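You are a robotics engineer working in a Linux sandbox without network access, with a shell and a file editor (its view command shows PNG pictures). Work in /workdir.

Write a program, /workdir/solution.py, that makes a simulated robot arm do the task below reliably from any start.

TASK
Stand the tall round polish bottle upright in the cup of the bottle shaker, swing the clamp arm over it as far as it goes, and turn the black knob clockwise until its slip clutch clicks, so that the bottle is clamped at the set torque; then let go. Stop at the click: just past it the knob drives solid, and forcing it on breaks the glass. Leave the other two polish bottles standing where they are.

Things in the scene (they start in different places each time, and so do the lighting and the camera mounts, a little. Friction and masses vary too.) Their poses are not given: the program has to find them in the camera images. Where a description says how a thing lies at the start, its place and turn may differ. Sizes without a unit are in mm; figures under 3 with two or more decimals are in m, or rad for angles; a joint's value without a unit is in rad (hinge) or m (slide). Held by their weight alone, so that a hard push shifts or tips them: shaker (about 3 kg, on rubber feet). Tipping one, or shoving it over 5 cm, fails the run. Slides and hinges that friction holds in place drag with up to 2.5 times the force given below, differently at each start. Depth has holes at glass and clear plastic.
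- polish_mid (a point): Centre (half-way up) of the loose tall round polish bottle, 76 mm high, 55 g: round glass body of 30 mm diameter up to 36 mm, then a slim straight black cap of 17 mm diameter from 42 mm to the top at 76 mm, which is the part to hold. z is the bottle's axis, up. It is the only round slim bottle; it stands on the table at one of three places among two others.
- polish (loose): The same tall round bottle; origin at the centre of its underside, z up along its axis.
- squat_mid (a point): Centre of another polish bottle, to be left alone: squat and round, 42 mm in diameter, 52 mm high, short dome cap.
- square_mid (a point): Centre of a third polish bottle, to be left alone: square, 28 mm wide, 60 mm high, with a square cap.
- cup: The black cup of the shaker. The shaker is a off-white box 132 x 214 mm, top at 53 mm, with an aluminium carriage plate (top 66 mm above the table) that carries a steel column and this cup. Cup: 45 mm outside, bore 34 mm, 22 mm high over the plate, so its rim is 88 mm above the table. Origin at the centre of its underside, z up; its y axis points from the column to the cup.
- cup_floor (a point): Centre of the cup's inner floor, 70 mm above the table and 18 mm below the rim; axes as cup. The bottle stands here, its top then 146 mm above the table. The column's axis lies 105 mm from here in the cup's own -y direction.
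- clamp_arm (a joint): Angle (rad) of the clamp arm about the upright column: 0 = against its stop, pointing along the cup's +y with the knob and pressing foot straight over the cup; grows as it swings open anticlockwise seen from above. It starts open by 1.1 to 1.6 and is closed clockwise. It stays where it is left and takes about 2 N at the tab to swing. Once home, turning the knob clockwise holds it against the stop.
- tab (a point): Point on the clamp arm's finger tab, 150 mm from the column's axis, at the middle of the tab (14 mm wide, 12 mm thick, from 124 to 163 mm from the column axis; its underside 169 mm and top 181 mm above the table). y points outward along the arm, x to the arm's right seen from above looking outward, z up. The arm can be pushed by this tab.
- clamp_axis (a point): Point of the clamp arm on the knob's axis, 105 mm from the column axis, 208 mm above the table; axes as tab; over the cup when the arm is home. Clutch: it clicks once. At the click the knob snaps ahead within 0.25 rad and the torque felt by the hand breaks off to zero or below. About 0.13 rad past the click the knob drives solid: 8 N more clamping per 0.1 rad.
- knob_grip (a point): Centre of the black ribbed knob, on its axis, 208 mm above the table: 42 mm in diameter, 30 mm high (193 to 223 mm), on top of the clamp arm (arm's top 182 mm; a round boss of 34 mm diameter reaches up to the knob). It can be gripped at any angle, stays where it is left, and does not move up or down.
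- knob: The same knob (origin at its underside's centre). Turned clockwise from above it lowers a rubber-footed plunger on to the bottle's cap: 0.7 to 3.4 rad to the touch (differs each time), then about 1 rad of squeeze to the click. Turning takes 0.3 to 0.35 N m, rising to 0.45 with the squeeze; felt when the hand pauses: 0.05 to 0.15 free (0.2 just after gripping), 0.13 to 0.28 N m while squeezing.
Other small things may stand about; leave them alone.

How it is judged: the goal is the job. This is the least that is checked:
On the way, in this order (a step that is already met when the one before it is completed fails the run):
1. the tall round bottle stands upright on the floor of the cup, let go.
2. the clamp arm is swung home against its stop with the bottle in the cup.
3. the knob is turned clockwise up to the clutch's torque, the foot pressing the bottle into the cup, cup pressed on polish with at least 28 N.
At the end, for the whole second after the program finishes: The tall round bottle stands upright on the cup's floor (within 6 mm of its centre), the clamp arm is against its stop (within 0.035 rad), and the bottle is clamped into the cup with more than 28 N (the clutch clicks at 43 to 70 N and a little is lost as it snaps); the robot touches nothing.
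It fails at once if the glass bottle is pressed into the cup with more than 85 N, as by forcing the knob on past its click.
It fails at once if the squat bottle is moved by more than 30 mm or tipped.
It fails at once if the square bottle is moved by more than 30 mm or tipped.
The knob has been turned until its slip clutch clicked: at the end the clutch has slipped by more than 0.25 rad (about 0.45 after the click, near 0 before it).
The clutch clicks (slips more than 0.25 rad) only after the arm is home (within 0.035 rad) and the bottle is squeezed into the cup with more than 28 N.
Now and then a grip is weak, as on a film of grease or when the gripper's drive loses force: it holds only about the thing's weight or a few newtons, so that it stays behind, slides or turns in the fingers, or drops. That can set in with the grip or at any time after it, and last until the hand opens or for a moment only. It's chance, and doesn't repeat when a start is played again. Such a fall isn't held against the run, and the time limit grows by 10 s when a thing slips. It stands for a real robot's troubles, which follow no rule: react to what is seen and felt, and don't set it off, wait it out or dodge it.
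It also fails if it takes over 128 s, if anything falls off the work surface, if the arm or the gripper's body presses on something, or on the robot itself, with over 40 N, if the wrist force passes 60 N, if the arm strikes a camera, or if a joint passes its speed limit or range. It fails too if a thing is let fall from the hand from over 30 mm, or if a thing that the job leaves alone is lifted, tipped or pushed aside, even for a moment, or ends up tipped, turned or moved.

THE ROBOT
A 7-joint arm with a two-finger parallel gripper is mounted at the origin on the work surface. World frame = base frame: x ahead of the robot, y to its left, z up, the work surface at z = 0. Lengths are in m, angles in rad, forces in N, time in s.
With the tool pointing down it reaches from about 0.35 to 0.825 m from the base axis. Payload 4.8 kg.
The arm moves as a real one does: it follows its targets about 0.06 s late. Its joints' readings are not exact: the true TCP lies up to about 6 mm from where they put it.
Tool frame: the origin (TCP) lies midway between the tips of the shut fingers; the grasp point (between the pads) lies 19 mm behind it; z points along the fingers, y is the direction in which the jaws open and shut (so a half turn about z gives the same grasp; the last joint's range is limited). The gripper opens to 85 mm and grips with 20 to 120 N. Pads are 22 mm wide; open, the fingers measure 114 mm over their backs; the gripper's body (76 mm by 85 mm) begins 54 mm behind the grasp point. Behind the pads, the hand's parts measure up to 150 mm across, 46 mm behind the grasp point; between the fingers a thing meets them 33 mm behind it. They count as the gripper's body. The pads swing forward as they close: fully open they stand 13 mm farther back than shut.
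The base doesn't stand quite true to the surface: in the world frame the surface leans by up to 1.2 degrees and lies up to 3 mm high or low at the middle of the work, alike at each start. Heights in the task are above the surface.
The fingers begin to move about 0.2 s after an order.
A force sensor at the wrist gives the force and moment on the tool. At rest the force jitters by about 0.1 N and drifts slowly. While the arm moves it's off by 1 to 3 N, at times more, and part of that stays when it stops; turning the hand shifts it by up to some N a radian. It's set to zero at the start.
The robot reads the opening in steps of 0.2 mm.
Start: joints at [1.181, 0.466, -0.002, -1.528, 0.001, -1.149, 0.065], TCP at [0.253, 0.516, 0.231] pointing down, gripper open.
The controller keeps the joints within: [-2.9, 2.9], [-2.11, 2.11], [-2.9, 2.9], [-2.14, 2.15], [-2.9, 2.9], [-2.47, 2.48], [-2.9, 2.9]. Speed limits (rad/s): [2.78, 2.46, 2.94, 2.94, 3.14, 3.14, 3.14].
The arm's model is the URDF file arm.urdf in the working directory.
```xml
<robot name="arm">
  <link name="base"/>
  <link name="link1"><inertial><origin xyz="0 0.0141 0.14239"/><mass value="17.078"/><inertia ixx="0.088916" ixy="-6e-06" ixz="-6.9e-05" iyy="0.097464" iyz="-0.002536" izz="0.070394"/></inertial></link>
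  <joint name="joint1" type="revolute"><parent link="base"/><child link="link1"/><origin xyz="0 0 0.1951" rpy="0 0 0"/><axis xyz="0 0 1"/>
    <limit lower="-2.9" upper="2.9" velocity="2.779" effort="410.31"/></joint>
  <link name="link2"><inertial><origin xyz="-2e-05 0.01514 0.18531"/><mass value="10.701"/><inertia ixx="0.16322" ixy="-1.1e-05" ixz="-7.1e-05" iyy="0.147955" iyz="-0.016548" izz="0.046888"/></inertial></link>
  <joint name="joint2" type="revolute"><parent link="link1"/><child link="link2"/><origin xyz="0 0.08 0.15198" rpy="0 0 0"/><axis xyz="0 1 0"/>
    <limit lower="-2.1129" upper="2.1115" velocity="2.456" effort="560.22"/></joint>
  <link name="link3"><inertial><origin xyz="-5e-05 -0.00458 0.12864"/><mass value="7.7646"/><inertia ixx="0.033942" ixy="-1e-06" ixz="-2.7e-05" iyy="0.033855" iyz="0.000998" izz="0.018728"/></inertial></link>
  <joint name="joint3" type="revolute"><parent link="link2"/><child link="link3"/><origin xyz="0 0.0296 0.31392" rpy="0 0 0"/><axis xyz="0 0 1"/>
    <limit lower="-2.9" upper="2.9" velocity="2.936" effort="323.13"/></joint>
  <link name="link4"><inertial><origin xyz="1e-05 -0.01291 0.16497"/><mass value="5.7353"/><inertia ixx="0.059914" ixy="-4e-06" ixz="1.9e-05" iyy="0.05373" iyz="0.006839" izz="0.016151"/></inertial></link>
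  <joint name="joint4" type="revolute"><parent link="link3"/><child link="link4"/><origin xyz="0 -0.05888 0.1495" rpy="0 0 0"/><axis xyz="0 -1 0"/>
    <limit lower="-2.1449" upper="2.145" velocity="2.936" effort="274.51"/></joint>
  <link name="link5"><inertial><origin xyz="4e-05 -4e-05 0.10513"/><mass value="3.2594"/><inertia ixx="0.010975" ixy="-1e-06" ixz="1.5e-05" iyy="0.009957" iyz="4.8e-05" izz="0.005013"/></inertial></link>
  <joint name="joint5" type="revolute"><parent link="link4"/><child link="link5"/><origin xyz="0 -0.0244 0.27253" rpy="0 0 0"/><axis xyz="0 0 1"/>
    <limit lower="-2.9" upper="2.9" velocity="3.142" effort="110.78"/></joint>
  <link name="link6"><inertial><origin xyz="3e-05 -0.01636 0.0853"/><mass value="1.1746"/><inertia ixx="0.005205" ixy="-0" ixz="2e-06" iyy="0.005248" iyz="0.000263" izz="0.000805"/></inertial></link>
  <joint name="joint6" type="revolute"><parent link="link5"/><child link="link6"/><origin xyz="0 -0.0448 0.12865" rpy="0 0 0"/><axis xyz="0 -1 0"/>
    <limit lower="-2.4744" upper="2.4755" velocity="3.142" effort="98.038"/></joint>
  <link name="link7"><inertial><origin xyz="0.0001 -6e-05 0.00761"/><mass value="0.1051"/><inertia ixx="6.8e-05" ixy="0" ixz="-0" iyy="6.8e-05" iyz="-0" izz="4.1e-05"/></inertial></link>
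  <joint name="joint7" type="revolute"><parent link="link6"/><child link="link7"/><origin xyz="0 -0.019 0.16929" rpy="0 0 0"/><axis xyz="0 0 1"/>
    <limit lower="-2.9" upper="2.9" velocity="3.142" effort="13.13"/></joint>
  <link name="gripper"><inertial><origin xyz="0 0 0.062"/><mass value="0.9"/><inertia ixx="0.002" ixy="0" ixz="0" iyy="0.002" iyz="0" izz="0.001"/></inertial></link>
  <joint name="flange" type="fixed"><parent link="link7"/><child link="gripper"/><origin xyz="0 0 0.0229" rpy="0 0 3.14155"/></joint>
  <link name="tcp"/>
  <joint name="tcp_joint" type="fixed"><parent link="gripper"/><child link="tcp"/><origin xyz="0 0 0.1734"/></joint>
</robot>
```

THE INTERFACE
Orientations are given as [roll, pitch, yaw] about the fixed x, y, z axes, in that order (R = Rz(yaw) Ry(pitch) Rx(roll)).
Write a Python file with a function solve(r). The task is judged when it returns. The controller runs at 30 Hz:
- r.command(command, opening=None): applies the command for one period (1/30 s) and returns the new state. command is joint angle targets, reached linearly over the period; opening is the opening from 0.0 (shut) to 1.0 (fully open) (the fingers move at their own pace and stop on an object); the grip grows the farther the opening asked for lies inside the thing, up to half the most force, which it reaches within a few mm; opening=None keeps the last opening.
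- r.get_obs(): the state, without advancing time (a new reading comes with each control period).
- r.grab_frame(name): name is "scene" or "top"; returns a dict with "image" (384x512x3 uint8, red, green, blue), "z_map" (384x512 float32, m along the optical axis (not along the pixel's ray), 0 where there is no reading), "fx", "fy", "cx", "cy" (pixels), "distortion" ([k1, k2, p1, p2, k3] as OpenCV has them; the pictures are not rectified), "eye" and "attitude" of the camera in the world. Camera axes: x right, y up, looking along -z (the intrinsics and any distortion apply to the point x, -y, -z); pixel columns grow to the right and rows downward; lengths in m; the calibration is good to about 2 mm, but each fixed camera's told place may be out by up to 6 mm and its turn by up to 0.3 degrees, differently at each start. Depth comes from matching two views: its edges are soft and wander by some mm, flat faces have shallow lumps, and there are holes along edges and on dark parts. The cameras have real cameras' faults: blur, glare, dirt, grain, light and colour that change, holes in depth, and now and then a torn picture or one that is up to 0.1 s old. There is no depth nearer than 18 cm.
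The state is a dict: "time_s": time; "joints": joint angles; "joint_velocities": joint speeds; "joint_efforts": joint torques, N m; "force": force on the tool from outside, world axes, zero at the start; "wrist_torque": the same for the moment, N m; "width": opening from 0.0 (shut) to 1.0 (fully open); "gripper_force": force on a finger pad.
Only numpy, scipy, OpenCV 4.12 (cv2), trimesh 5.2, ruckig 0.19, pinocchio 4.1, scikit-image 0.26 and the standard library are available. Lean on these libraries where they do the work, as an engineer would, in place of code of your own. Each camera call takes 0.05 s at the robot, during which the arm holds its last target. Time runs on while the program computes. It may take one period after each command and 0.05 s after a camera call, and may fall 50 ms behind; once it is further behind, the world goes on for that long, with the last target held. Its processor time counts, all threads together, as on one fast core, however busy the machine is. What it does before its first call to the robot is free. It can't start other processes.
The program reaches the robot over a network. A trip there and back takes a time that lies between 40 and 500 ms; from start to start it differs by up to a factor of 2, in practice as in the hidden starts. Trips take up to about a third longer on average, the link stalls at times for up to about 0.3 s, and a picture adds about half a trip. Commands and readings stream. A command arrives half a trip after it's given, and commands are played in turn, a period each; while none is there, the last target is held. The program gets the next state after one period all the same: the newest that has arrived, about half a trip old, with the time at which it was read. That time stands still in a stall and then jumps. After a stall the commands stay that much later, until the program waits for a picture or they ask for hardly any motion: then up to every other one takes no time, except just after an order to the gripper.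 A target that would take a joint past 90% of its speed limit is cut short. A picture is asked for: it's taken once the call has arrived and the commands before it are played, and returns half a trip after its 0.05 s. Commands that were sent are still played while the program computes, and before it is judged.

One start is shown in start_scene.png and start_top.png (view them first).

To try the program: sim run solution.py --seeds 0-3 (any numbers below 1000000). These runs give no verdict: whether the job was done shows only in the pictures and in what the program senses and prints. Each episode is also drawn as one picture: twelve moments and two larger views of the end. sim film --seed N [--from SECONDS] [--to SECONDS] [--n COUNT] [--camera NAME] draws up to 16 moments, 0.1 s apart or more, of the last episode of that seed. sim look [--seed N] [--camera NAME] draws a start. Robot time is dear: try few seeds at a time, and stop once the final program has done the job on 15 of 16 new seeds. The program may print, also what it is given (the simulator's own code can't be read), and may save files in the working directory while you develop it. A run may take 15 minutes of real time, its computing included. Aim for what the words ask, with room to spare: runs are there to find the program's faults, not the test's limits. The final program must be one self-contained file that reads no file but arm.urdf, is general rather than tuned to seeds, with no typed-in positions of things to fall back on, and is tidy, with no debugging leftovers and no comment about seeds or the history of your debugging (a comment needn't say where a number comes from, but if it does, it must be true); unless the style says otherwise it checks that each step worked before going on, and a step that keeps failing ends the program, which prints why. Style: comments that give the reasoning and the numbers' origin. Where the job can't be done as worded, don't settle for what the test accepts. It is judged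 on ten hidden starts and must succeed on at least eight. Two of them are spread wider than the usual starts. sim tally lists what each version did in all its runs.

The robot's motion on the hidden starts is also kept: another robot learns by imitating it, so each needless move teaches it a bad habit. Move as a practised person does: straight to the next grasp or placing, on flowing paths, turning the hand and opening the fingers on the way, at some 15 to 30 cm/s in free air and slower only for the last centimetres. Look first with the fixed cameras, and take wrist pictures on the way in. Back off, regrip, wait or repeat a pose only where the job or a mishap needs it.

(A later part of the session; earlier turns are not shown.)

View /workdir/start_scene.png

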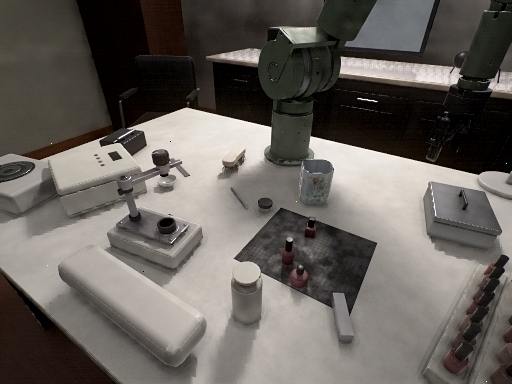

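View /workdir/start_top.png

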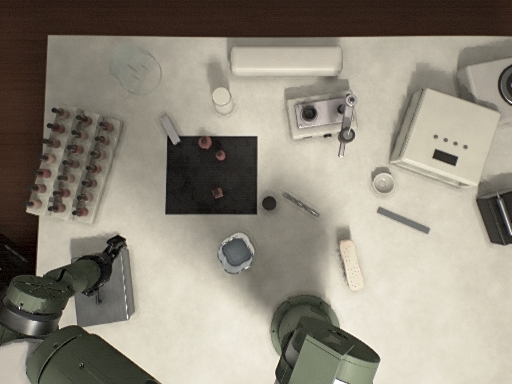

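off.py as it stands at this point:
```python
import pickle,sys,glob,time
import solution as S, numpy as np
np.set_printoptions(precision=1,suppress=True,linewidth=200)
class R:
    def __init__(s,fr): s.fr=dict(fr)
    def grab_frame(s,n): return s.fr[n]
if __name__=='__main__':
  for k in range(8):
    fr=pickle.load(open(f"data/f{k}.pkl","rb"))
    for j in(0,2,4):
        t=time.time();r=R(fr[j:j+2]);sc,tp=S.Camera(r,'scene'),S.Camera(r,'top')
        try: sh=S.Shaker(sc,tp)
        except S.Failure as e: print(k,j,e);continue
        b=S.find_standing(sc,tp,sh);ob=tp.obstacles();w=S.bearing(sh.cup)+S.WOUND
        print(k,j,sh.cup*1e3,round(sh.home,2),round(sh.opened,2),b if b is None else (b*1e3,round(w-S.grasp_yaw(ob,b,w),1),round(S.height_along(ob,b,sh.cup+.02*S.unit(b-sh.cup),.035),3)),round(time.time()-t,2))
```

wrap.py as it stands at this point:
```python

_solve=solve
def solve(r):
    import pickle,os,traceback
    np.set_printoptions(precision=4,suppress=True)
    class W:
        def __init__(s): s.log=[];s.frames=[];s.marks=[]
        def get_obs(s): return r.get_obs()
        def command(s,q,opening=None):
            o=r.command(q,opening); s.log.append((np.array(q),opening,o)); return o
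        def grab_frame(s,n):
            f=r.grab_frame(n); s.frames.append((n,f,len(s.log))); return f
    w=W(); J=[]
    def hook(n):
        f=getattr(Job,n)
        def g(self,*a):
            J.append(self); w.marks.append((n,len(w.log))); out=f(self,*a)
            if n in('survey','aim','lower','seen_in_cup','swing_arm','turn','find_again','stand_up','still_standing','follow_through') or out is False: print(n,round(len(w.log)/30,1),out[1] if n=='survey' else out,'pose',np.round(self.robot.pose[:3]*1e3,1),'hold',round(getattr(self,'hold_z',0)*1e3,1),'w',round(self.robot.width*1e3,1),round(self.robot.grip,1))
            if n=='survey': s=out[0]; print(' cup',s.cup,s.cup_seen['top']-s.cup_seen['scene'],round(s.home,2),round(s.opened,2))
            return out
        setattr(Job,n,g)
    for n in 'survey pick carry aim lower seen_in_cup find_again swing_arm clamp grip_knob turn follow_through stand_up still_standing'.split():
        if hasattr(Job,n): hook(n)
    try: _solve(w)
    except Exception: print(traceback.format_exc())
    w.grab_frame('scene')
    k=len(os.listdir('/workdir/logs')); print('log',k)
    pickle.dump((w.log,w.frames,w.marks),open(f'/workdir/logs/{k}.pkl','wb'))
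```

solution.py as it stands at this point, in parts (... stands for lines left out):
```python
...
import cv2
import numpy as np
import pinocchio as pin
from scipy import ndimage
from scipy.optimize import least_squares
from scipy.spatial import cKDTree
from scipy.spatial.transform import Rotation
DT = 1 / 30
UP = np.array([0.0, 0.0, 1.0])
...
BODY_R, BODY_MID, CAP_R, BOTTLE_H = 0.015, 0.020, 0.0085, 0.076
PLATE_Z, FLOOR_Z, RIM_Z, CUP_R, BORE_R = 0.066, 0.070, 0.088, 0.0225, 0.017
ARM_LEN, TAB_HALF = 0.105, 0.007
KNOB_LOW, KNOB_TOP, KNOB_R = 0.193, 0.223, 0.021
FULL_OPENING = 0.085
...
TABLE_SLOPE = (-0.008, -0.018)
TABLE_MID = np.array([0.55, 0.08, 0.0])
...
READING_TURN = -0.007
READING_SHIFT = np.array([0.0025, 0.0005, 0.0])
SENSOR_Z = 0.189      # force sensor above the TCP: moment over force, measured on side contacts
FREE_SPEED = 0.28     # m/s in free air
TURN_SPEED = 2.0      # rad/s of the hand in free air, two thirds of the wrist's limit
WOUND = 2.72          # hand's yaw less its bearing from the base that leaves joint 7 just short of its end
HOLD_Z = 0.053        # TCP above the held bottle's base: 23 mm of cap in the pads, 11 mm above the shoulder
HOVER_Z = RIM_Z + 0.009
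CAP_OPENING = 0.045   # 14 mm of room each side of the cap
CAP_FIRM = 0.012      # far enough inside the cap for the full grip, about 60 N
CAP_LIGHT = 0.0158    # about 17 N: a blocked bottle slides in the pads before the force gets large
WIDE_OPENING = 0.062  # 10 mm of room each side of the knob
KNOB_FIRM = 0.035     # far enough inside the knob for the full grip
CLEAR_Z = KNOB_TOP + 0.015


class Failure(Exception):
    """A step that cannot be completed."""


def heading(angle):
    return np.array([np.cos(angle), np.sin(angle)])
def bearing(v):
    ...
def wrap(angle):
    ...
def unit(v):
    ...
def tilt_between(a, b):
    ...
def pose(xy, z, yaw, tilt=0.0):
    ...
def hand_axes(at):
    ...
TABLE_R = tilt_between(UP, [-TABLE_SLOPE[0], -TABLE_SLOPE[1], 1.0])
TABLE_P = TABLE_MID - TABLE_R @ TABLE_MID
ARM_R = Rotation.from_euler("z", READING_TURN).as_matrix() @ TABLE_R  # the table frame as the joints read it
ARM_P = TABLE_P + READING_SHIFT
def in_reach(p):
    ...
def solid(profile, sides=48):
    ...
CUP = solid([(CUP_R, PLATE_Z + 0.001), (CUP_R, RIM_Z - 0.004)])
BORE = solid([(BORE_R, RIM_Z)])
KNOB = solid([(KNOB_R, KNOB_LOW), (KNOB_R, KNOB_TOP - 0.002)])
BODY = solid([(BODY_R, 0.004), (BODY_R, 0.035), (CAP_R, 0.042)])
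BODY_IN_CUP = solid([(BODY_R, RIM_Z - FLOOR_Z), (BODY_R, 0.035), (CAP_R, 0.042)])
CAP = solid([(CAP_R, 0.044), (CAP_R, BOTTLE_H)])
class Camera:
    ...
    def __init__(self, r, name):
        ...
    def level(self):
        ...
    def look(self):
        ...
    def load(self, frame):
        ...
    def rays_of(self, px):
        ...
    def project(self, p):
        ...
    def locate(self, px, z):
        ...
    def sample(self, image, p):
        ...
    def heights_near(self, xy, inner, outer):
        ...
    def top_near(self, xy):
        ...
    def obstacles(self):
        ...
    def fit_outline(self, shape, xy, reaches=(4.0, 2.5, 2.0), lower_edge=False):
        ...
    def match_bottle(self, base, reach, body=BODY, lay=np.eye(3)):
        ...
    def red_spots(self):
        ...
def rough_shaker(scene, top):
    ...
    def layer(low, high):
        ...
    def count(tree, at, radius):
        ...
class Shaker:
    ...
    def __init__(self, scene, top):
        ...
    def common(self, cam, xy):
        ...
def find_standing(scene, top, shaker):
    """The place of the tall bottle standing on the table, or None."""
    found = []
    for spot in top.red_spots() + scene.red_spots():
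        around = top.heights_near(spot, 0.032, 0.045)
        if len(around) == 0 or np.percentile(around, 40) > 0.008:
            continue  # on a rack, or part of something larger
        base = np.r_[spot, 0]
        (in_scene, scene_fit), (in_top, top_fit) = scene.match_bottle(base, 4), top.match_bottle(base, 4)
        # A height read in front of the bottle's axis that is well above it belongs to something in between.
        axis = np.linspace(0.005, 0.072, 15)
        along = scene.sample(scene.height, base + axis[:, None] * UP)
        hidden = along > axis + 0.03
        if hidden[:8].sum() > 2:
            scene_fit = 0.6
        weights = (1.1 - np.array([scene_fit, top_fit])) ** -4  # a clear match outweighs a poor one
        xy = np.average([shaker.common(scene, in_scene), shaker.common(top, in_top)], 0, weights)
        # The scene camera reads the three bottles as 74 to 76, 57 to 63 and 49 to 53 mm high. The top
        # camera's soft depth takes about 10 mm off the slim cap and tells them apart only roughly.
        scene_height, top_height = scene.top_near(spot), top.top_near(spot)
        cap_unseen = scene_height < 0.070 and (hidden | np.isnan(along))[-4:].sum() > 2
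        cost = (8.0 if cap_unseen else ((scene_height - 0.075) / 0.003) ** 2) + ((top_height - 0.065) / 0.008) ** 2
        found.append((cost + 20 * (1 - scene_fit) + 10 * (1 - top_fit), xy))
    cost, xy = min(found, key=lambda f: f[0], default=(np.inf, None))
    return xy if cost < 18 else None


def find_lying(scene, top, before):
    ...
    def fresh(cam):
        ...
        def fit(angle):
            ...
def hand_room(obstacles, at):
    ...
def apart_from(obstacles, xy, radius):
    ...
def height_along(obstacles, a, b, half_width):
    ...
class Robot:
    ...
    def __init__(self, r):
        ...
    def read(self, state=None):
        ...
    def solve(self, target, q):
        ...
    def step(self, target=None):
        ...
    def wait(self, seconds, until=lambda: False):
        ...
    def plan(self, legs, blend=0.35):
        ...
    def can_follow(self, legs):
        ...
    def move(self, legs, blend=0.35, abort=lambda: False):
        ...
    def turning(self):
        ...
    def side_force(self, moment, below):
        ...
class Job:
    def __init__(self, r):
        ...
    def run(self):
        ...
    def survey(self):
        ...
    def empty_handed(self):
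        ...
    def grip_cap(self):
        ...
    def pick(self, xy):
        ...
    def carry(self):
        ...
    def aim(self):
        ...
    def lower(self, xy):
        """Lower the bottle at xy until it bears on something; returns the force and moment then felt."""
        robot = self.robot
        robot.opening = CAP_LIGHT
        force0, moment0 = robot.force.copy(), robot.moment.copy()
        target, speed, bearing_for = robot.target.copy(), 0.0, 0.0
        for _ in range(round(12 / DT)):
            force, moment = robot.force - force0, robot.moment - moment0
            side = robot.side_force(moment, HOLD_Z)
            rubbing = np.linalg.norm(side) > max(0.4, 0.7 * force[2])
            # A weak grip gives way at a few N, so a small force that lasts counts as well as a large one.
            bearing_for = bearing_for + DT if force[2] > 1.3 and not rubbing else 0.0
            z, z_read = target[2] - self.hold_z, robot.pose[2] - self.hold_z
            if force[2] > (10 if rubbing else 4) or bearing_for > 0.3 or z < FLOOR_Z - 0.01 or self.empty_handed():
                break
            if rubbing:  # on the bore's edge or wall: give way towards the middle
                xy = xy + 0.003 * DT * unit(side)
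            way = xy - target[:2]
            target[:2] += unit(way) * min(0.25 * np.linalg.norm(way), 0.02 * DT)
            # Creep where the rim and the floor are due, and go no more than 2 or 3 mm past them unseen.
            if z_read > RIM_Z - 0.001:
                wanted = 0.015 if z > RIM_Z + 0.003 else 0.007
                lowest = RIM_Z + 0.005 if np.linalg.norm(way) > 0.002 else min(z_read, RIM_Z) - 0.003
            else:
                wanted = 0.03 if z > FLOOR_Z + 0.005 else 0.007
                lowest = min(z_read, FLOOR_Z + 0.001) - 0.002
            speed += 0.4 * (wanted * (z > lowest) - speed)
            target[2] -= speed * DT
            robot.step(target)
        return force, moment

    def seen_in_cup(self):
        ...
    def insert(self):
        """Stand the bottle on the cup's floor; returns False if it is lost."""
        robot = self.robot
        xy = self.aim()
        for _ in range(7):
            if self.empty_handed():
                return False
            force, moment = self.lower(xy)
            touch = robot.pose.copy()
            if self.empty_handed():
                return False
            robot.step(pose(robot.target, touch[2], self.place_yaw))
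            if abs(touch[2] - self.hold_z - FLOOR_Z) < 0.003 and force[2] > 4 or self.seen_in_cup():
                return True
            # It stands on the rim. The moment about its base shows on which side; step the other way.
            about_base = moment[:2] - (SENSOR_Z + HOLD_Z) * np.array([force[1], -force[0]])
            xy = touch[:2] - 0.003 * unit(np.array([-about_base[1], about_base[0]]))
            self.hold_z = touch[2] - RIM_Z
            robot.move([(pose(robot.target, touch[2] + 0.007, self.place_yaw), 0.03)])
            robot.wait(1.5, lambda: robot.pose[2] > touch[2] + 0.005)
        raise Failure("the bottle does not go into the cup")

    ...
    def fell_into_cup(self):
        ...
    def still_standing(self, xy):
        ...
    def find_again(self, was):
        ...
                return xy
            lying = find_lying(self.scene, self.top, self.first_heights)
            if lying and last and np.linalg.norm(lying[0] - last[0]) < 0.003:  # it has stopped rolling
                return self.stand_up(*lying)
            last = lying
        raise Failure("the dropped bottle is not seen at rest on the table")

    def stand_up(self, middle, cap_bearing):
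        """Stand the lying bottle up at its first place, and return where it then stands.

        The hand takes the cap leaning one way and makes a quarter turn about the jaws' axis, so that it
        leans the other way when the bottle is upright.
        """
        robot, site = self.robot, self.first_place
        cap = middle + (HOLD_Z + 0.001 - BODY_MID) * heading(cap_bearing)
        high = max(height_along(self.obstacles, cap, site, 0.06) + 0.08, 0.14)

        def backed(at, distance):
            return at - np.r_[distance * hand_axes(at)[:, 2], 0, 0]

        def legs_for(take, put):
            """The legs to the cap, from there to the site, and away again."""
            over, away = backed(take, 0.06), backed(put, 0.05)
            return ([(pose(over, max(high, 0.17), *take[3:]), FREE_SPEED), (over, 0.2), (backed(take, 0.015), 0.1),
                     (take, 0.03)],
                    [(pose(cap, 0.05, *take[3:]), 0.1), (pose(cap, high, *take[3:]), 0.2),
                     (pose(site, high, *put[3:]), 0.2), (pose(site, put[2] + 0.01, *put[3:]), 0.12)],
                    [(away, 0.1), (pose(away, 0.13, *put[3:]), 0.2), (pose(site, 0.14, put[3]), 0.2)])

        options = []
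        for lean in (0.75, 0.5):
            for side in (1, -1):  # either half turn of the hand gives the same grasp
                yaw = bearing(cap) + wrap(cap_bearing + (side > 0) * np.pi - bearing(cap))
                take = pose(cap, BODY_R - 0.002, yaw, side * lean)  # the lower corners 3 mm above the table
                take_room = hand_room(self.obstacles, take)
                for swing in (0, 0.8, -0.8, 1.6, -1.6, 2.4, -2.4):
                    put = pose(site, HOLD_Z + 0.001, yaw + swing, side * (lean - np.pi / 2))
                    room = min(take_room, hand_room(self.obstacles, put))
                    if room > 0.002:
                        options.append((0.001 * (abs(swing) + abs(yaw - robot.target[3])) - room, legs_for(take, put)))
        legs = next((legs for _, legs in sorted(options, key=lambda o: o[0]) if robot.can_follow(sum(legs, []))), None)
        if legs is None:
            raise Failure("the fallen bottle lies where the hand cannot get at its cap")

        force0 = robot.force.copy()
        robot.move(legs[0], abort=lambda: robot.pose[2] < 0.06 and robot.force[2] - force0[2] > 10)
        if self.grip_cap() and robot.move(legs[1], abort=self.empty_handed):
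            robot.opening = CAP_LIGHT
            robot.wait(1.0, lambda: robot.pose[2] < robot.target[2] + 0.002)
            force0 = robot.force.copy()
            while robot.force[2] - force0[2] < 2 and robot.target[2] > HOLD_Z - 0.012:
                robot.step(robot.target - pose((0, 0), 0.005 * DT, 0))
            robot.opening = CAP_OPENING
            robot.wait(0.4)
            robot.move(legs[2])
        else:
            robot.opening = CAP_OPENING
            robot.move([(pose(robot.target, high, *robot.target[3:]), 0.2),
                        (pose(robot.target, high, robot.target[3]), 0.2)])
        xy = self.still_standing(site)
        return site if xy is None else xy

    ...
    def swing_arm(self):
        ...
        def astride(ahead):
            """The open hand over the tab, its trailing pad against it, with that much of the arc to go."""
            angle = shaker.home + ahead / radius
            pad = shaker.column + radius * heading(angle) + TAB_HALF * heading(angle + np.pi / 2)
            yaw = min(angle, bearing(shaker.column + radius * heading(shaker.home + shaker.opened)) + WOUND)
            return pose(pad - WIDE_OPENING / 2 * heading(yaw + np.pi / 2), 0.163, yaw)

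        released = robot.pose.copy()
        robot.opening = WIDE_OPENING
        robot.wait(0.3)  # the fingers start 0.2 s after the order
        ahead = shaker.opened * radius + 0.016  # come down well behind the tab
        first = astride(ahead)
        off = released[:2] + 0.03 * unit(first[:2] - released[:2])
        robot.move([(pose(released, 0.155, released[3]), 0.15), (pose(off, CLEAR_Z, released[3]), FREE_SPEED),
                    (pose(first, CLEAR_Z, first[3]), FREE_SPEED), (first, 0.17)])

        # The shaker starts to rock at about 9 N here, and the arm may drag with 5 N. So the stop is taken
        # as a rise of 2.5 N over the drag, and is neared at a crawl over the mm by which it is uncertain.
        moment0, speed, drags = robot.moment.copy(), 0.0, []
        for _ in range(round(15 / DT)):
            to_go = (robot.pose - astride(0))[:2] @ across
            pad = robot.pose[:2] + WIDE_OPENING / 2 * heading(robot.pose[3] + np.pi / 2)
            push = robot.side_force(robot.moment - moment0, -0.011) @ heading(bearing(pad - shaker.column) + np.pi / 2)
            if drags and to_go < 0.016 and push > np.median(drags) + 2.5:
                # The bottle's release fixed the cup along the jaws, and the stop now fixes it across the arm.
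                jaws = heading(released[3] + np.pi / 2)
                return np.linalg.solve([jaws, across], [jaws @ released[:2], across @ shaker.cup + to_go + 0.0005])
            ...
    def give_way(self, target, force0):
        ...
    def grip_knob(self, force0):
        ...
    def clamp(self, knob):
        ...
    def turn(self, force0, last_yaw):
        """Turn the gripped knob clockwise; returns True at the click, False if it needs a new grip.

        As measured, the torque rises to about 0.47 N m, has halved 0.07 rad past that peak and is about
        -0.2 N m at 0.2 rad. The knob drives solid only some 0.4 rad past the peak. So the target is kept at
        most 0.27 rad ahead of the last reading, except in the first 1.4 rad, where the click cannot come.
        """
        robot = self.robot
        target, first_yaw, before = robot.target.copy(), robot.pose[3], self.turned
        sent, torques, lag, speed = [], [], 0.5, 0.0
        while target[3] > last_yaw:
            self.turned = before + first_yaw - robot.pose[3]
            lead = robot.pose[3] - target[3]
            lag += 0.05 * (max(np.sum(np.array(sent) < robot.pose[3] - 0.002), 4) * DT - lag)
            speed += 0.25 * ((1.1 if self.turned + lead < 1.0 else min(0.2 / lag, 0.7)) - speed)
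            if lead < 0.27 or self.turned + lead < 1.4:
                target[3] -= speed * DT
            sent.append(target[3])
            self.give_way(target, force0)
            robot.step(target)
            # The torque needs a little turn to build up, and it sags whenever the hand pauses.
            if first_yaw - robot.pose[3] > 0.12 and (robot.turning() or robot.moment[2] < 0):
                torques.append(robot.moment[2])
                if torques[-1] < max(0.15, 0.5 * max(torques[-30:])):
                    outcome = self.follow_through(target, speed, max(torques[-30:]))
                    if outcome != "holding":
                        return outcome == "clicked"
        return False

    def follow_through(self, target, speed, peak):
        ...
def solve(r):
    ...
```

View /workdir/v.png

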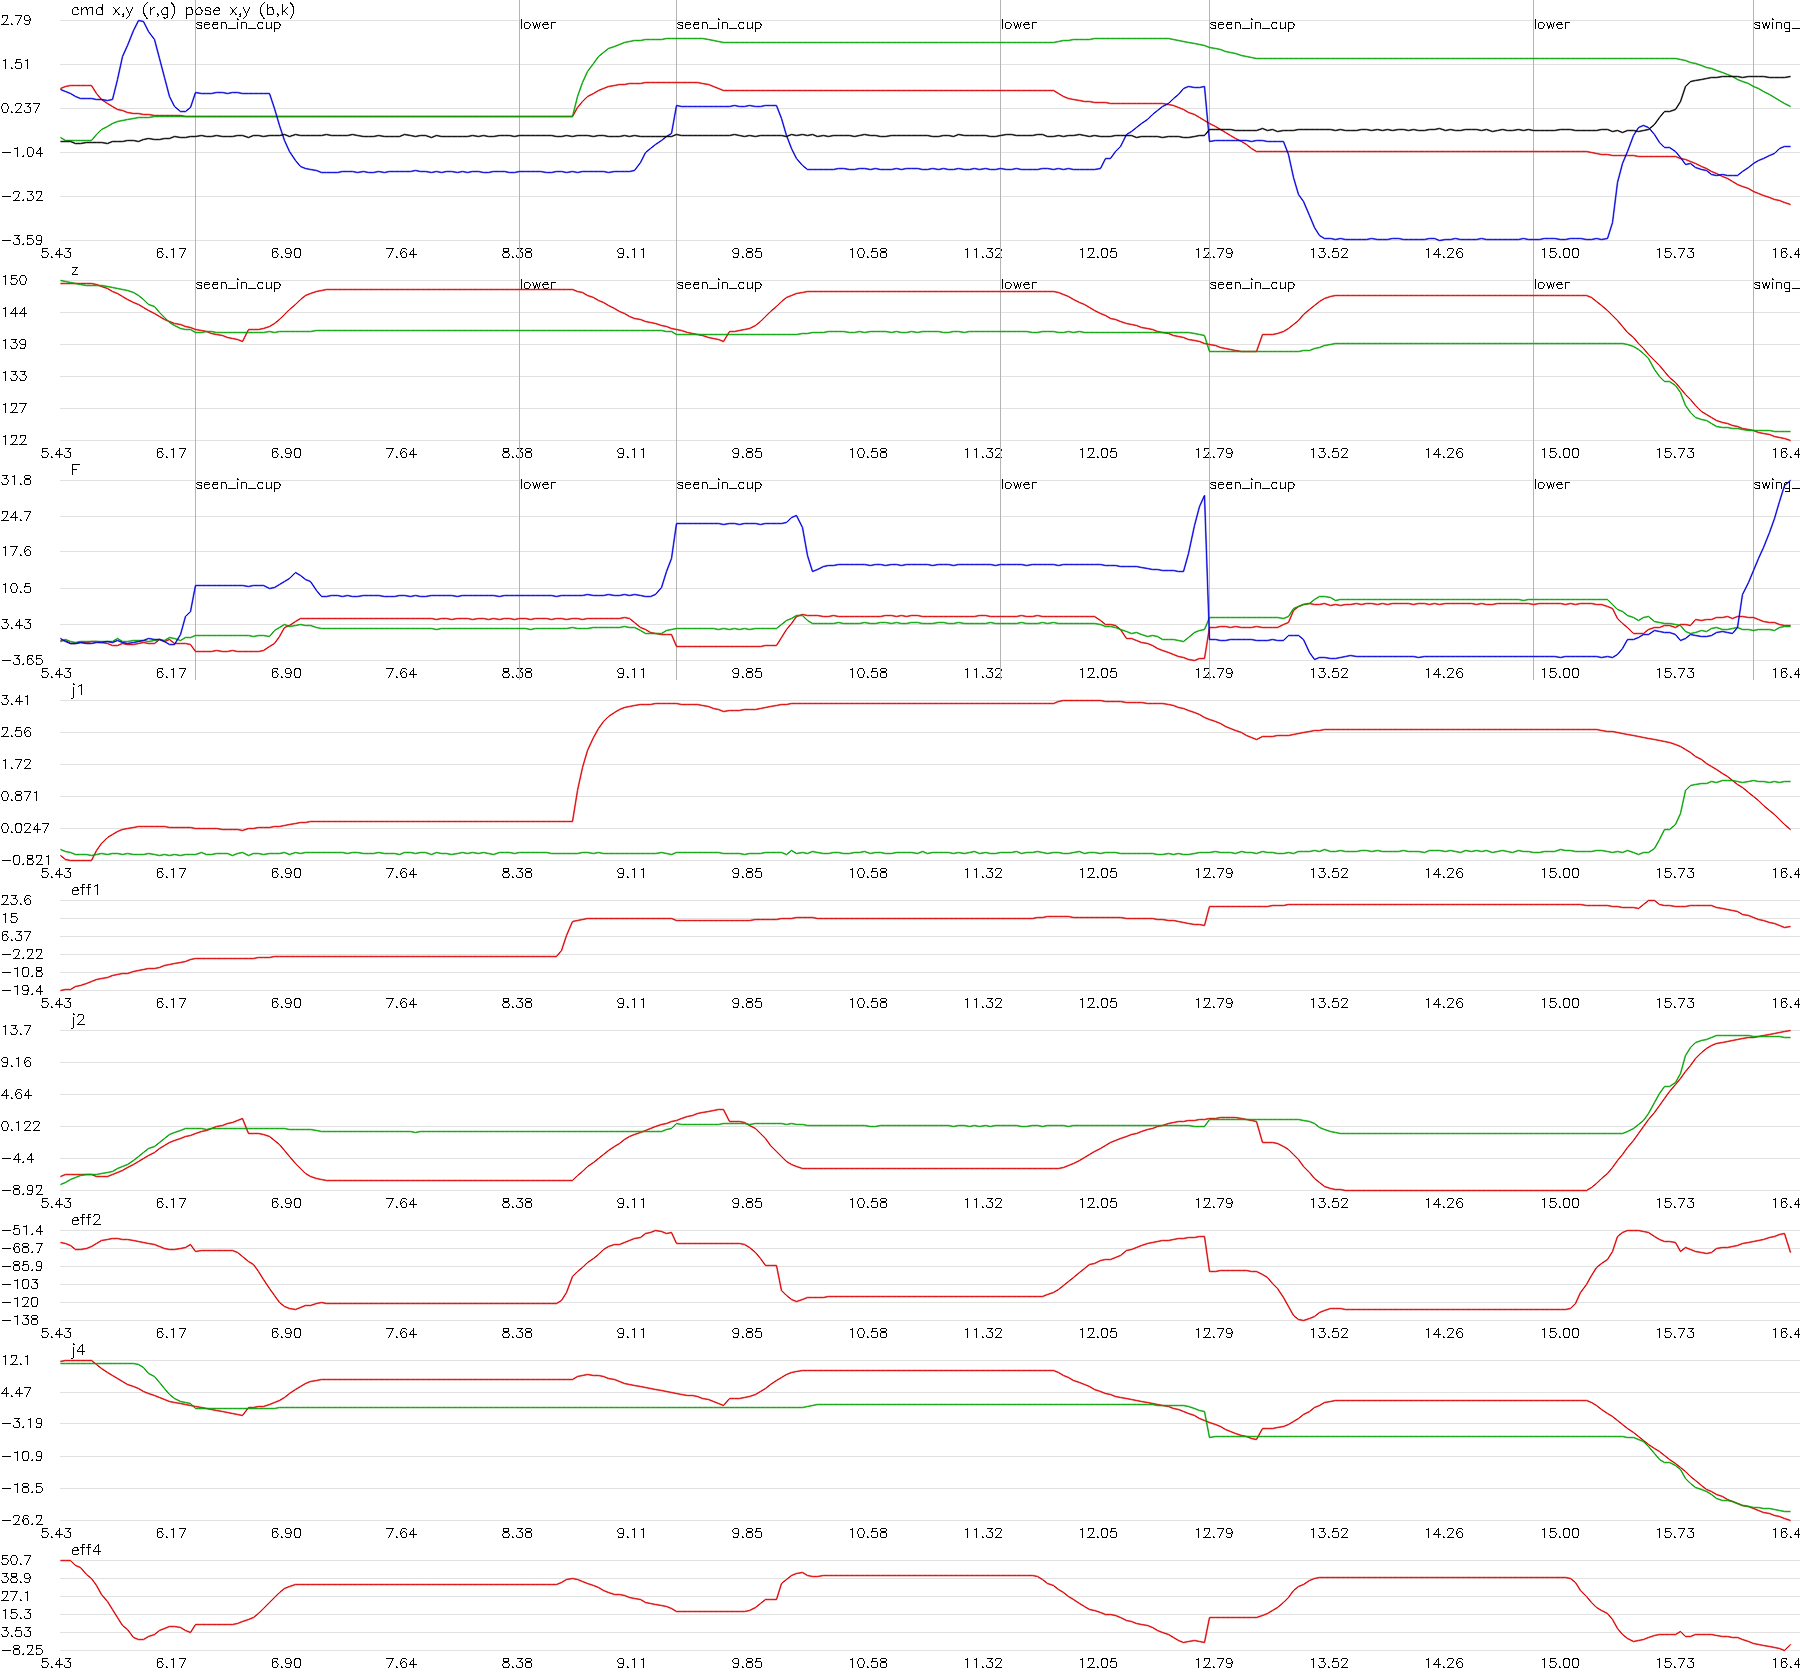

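```bash
cd /workdir; cat > ed.py <<'E'
s=open('solution.py').read()
def rep(a,b):
    global s
    assert s.count(a)==1,(s.count(a),a)
    s=s.replace(a,b)
def between(a,b,new):
    global s
    i=s.index(a); j=s.index(b,i); s=s[:i]+new+s[j:]
def save(): open('solution.py','w').write(s)
E
python - <<'E'
exec(open('/workdir/ed.py').read())
rep("CAP_LIGHT = 0.0158    # about 17 N: a blocked bottle slides in the pads before the force gets large","CAP_LIGHT = 0.0158    # about 27 N: a blocked bottle slides in the pads well below the wrist's 60 N")
rep('''            robot.move([(pose(robot.target, touch[2] + 0.007, self.place_yaw), 0.03)])
            robot.wait(1.5, lambda: robot.pose[2] > touch[2] + 0.005)
''','''            # Under load the joints stick for some 7 mm of target, so a smaller lift would not free it.
            robot.move([(pose(touch, touch[2] + 0.011, self.place_yaw), 0.06),
                        (pose(xy, touch[2] + 0.015, self.place_yaw), 0.03)])
            robot.wait(1.5, lambda: robot.pose[2] > touch[2] + 0.01)
''')
rep("lowest = min(z_read, FLOOR_Z + 0.001) - 0.002","lowest = min(z_read, FLOOR_Z + 0.001) - 0.0012")
rep("go no more than 2 or 3 mm past them unseen.","go no more than 3 mm past them unseen.")
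rep("across @ shaker.cup + to_go + 0.0005]","across @ shaker.cup + to_go]")
rep("self.turned + lead < 1.0 else","self.turned + lead < 0.85 else")
rep("self.turned + lead < 1.4:","self.turned + lead < 1.2:")
rep("except in the first 1.4 rad, where the click cannot come.","except in the first 1.2 rad: 0.7 to the touch at the least,\n        and the squeeze after that.")
save()
w=open('wrap.py').read()
w=w.replace("            o=r.command(q,opening);","""            c=[i for m,i in s.marks if m=='carry']
            if INJECT is not None and len(c)==1 and 0<=len(s.log)-c[0]-INJECT<6: opening=.3
            o=r.command(q,opening);""")
open('wrap.py','w').write(w)
E
cat > mk.sh <<'E'
(cat solution.py; echo "INJECT=$1"; cat wrap.py) > dev.py
E
sh mk.sh 22; sim run dev.py --seeds 10-12
```

```text
seed 10: ran (15.54 s, 0.12 s of it while the program computed)
  peaks (forces smoothed over 0.04 s; joint_speed as a share of its limit): {'wrist_N': 6.71, 'joint_speed': 0.52}
  printed:
    survey 0.0 [0.3892 0.1627] pose [244.8 512.9 236. ] hold 0.0 w 85.0 0.0
     cup [ 0.6045 -0.0635] [ 0.0041 -0.0084] 1.35 1.37
    carry 5.2 False pose [553.7 -12.1 155. ] hold 52.5 w 12.0 0.0
    seen_in_cup 5.2 False pose [553.7 -12.1 155. ] hold 52.5 w 12.0 0.0
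    still_standing 5.5 None pose [602.1 -61.5 150.8] hold 52.5 w 12.0 0.0
    Stopped: the fallen bottle lies where the hand cannot get at its cap.
    log 10
seed 11: stopped at 13.73 s: the force at the wrist passed 60 N (13.73 s, 0.05 s of it while the program computed)
  peaks (forces smoothed over 0.04 s; joint_speed as a share of its limit): {'wrist_N': 62.65, 'joint_speed': 0.55}
  printed:
    survey 0.0 [0.4135 0.1704] pose [244.8 512.9 236. ] hold 0.0 w 85.0 0.0
     cup [ 0.6426 -0.0782] [-0.0023  0.0028] 1.29 1.17
    carry 5.0 False pose [581.8 -11.9 161.4] hold 52.4 w 12.0 0.0
    seen_in_cup 5.0 False pose [581.8 -11.9 161.4] hold 52.4 w 12.0 0.0
    still_standing 5.3 None pose [631.5 -65.6 158.8] hold 52.4 w 12.0 0.0
    find_again 8.4 [0.3322 0.7004] pose [290.6 447.6 238.1] hold 52.4 w 45.1 0.0
seed 12: ran (12.1 s, 0.06 s of it while the program computed)
  peaks (forces smoothed over 0.04 s; joint_speed as a share of its limit): {'wrist_N': 4.05, 'joint_speed': 0.52}
  printed:
    survey 0.0 [0.5651 0.3708] pose [244.8 512.9 236. ] hold 0.0 w 85.0 0.0
     cup [ 0.5842 -0.0012] [-0.0025  0.0011] 1.37 1.28
    carry 4.7 False pose [578.  129.2 158.4] hold 50.1 w 12.0 0.0
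    still_standing 5.0 None pose [581.5  72.5 159.7] hold 50.1 w 12.0 0.0
    Stopped: the fallen bottle lies where the hand cannot get at its cap.
    log 9
seed 10 drawn, picture: /workdir/pics/film_20_10.png
seed 11 drawn, picture: /workdir/pics/film_20_11.png
seed 12 drawn, picture: /workdir/pics/film_20_12.png
3 run
```

```bash
cd /workdir; python - <<'E'
import pickle,cv2,numpy as np
R=[]
for k in(9,10):
    log,fr,marks=pickle.load(open(f'logs/{k}.pkl','rb'))
    s=[f for n,f,i in fr if n=='scene'][-1];t=[f for n,f,i in fr if n=='top'][-1]
    R.append(np.hstack([cv2.resize(s['image'][130:330,90:400,::-1],None,fx=3,fy=3,interpolation=cv2.INTER_CUBIC),cv2.resize(t['image'][60:260,110:420,::-1],None,fx=3,fy=3,interpolation=cv2.INTER_CUBIC)]))
cv2.imwrite('v.png',np.vstack(R))
E
```

View /workdir/v.png

View /workdir/pics/film_20_11.png

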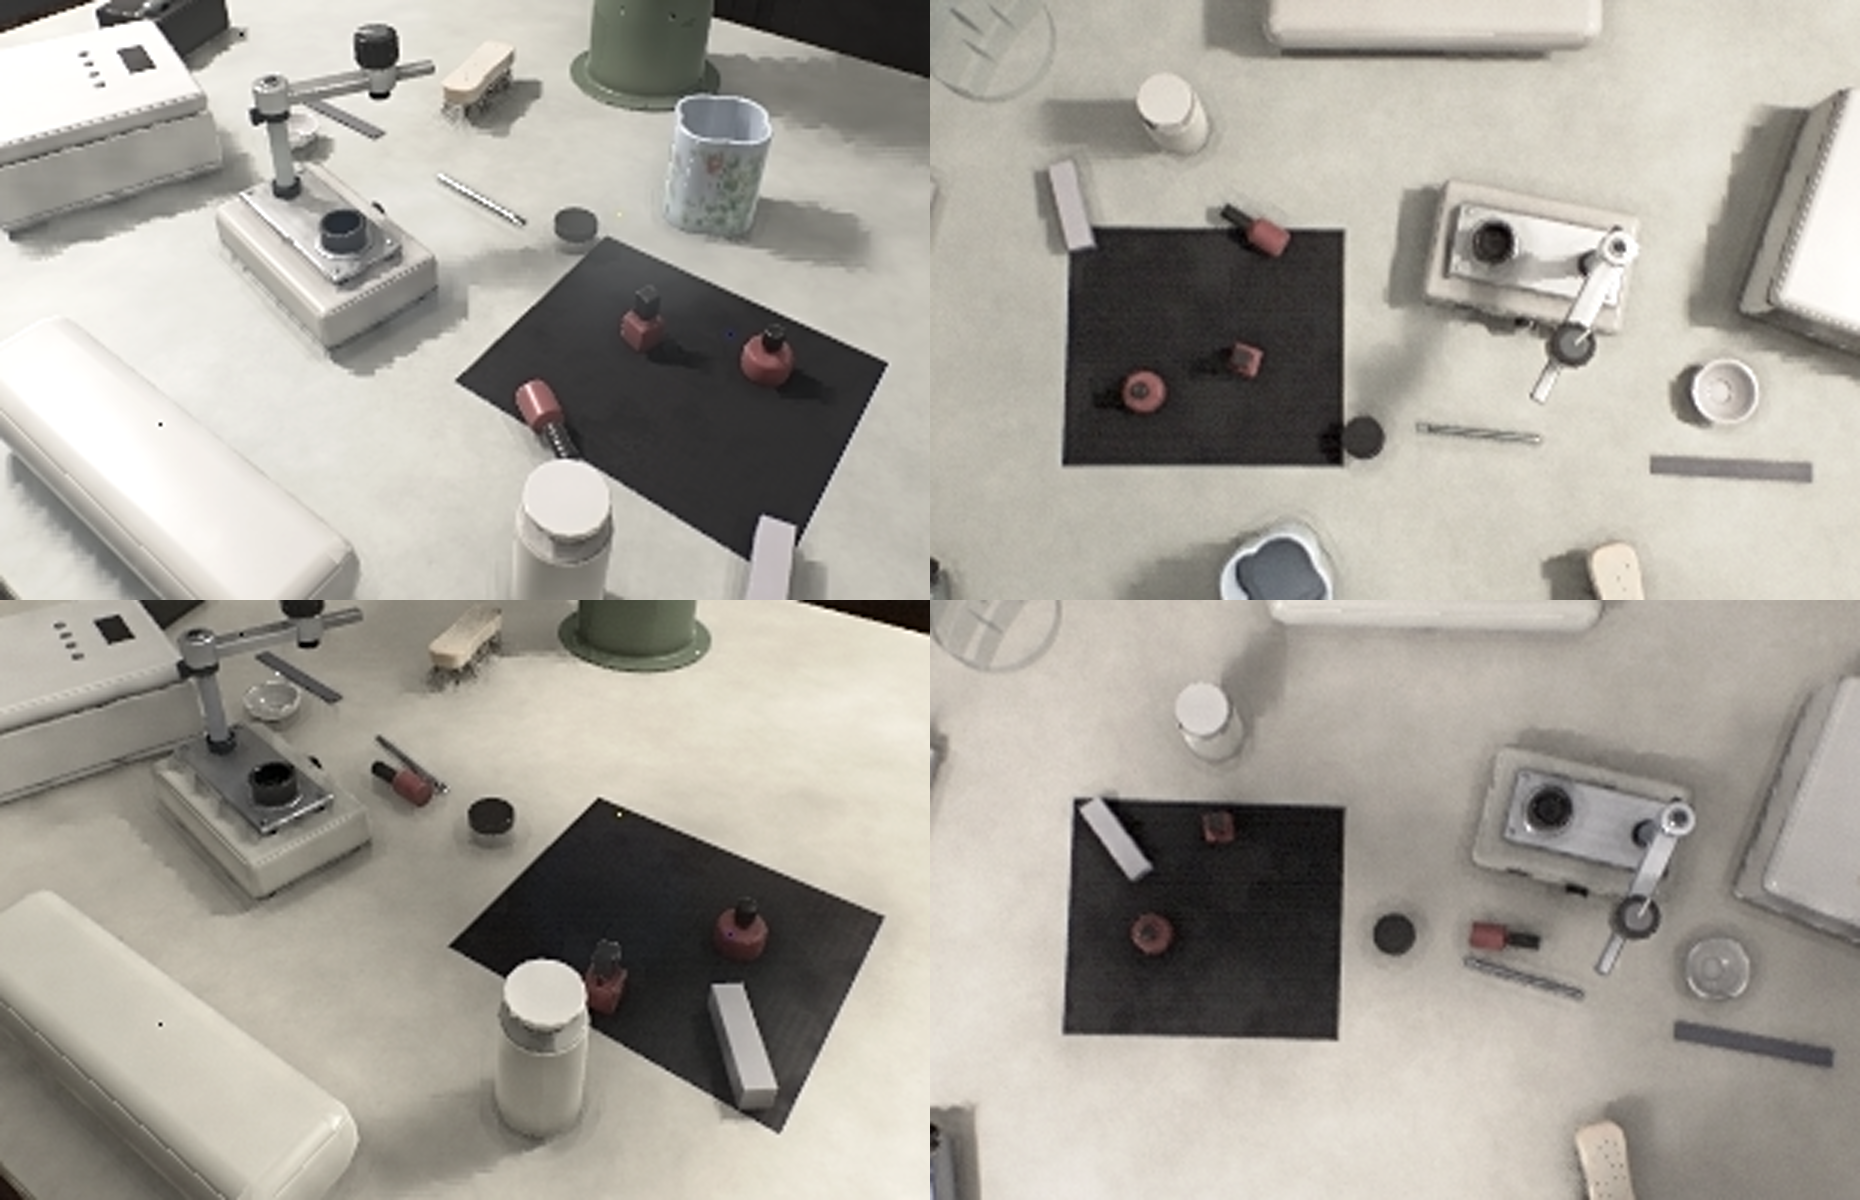

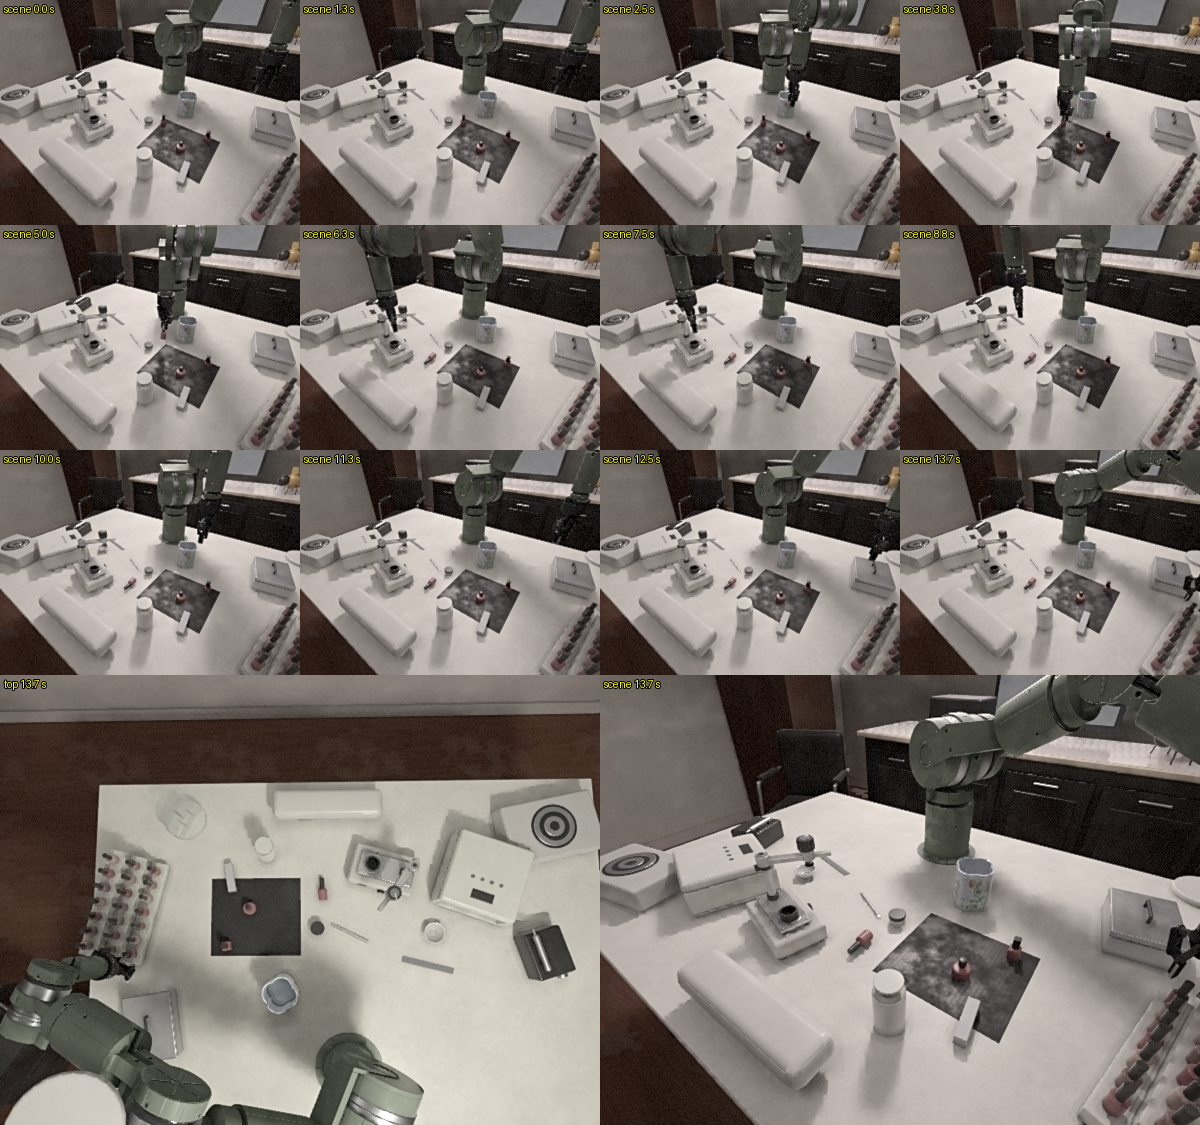

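```bash
cd /workdir; python - <<'E'
exec(open('/workdir/ed.py').read())
rep('''        if len(around) == 0 or np.percentile(around, 40) > 0.008:
            continue  # on a rack, or part of something larger
''','''        if np.sum(np.abs(around) < 0.009) <= 0.5 * len(around):
            continue  # on a rack, or part of something larger
''')
rep('''        # A height read in front''','''        if max(scene_fit, top_fit) < 0.72:
            continue  # true bottles match by 0.85 or more in one of the cameras, clutter by up to 0.6
        # A height read in front''')
between("    def stand_up(self","        force0 = robot.force.copy()\n        robot.move(legs[0]",'''    def plan_stand_up(self, middle, cap_bearing):
        """Legs to the lying bottle's cap, from there to upright at its first place, and away again.

        The hand takes the cap leaning one way and makes a quarter turn about the jaws' axis, so that it
        leans the other way when the bottle is upright. Of the leans and turns that keep clear of the other
        things, the shortest that the arm can follow is taken.
        """
        robot, site = self.robot, self.first_place
        cap = middle + (HOLD_Z + 0.001 - BODY_MID) * heading(cap_bearing)
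        high = max(height_along(self.obstacles, cap, site, 0.06) + 0.07, 0.14)

        def backed(at, distance):
            return at - np.r_[distance * hand_axes(at)[:, 2], 0, 0]

        def legs_for(take, put):
            over, away = backed(take, 0.08), backed(put, 0.03)
            return ([(pose(over, CLEAR_Z, *take[3:]), FREE_SPEED), (over, 0.2), (backed(take, 0.015), 0.1),
                     (take, 0.03)],
                    [(backed(take, 0.02), 0.1), (over, 0.2), (pose(over, high, *take[3:]), 0.2),
                     (pose(site, high, *put[3:]), 0.2), (pose(site, put[2] + 0.01, *put[3:]), 0.12)],
                    [(away, 0.1), (pose(away, 0.13, *put[3:]), 0.2), (pose(site, 0.14, put[3]), 0.2)])

        options = []
        for lean in LEANS:
            # The rooms do not depend on which of the two half turns of the hand is used.
            take_room = hand_room(self.obstacles, pose(cap, 0.013, cap_bearing + np.pi, lean))
            if take_room < 0.003:
                continue
            for swing in np.arange(-3, 3.1, 0.5):
                room = min(take_room, hand_room(self.obstacles, pose(site, HOLD_Z, cap_bearing + np.pi + swing, lean - np.pi / 2)))
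                for side in (1, -1) if room > 0.003 else ():
                    yaw = bearing(cap) + wrap(cap_bearing + (side > 0) * np.pi - bearing(cap))
                    take = pose(cap, 0.004 + 0.012 * np.sin(lean), yaw, side * lean)  # pads' corners 4 mm above the table
                    put = pose(site, HOLD_Z + 0.001, yaw + swing, side * (lean - np.pi / 2))
                    options.append((0.001 * (abs(swing) + abs(yaw - robot.target[3])) - 0.004 * lean - room, legs_for(take, put)))
        for _, legs in sorted(options, key=lambda option: option[0]):
            if robot.can_follow(sum(legs, [])):
                return legs
        raise Failure("the fallen bottle lies where the hand cannot get at its cap" + str(len(options)))

    def stand_up(self, middle, cap_bearing):
        """Stand the lying bottle up at its first place, and return where it then stands."""
        robot, site = self.robot, self.first_place
        legs = self.plan_stand_up(middle, cap_bearing)
''')
rep('''            robot.move([(pose(robot.target, high, *robot.target[3:]), 0.2),
                        (pose(robot.target, high, robot.target[3]), 0.2)])''','''            robot.move([(pose(robot.target, CLEAR_Z, *robot.target[3:]), 0.2),
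                        (pose(robot.target, CLEAR_Z, robot.target[3]), 0.2)])''')
rep("CLEAR_Z = KNOB_TOP + 0.015\n","CLEAR_Z = KNOB_TOP + 0.015\nLEANS = (0.8, 0.55, 0.3)\n")
save()
E
cat > mc.py <<'E'
import pickle,time,sys,collections
import solution as S, numpy as np
np.set_printoptions(precision=3,suppress=True)
class R:
    def __init__(s,fr): s.fr=dict(fr)
    def grab_frame(s,n): return s.fr[n]
    def get_obs(s): return dict(joints=np.array([1.181, 0.466, -0.002, -1.528, 0.001, -1.149, 0.065]),force=np.zeros(3),wrist_torque=np.zeros(3),width=1,gripper_force=0)
def job(k):
    log,fr,m=pickle.load(open(f'logs/{k}.pkl','rb'));r=R([(n,f) for n,f,i in fr[:2]]);return S.Job(r),r,fr
def tr(J,m,a):
    t=time.time()
    try: l=J.plan_stand_up(m,a);o=f'ok {abs(l[0][-1][0][4]):.2f}'
    except S.Failure as e: o='noroom' if str(e).endswith('cap0') else 'noik'
    return o,time.time()-t
if __name__=='__main__':
  for k in(9,10):
    J,r,fr=job(k);r.fr={n:f for n,f,i in fr};J.scene.look();J.top.look()
    l=S.find_lying(J.scene,J.top,J.first_heights);print(k,l,S.find_standing(J.scene,J.top,J.shaker),tr(J,*l))
  rng=np.random.default_rng(0);C=collections.Counter();T=[]
  for k in range(11):
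    J,r,fr=job(k);n=0
    while n<6:
        u=rng.uniform(0,.75);m=J.first_place+u*(J.shaker.cup-J.first_place)+rng.normal(0,.03,2);a=rng.uniform(-3.14,3.14)
        if S.height_along(J.obstacles[J.obstacles[:,2]<.14],m-.015*S.heading(a),m+.05*S.heading(a),.017)>0: continue
        n+=1;o,t=tr(J,m,a);C[o]+=1;T.append(t)
  print(C,np.percentile(T,[50,90,100]))
E
python off.py | awk '{print $1,$2,$7,$8,$9,$10}' | cut -c1-60 | awk 'NR%3==1 || /None/'; python mc.py
```

```text
9 (array([0.598, 0.234]), np.float64(0.9593195007733246)) None ('ok 0.30', 0.07650947570800781)
10 (array([ 0.472, -0.011]), np.float64(-1.661815315575352)) None ('noroom', 0.009533405303955078)
Counter({'noroom': 28, 'noik': 12, 'ok 0.80': 10, 'ok 0.30': 9, 'ok 0.55': 7}) [0.109 0.504 1.136]
Traceback (most recent call last):
  File "/workdir/off.py", line 15, in <module>
    print(k,j,sh.cup*1e3,round(sh.home,2),round(sh.opened,2),b if b is None else (b*1e3,round(w-S.grasp_yaw(ob,b,w),1),round(S.height_along(ob,b,sh.cup+.02*S.unit(b-sh.cup),.035),3)),round(time.time()-t,2))
                                                                                                ^^^^^^^^^^^
AttributeError: module 'solution' has no attribute 'grasp_yaw'
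```

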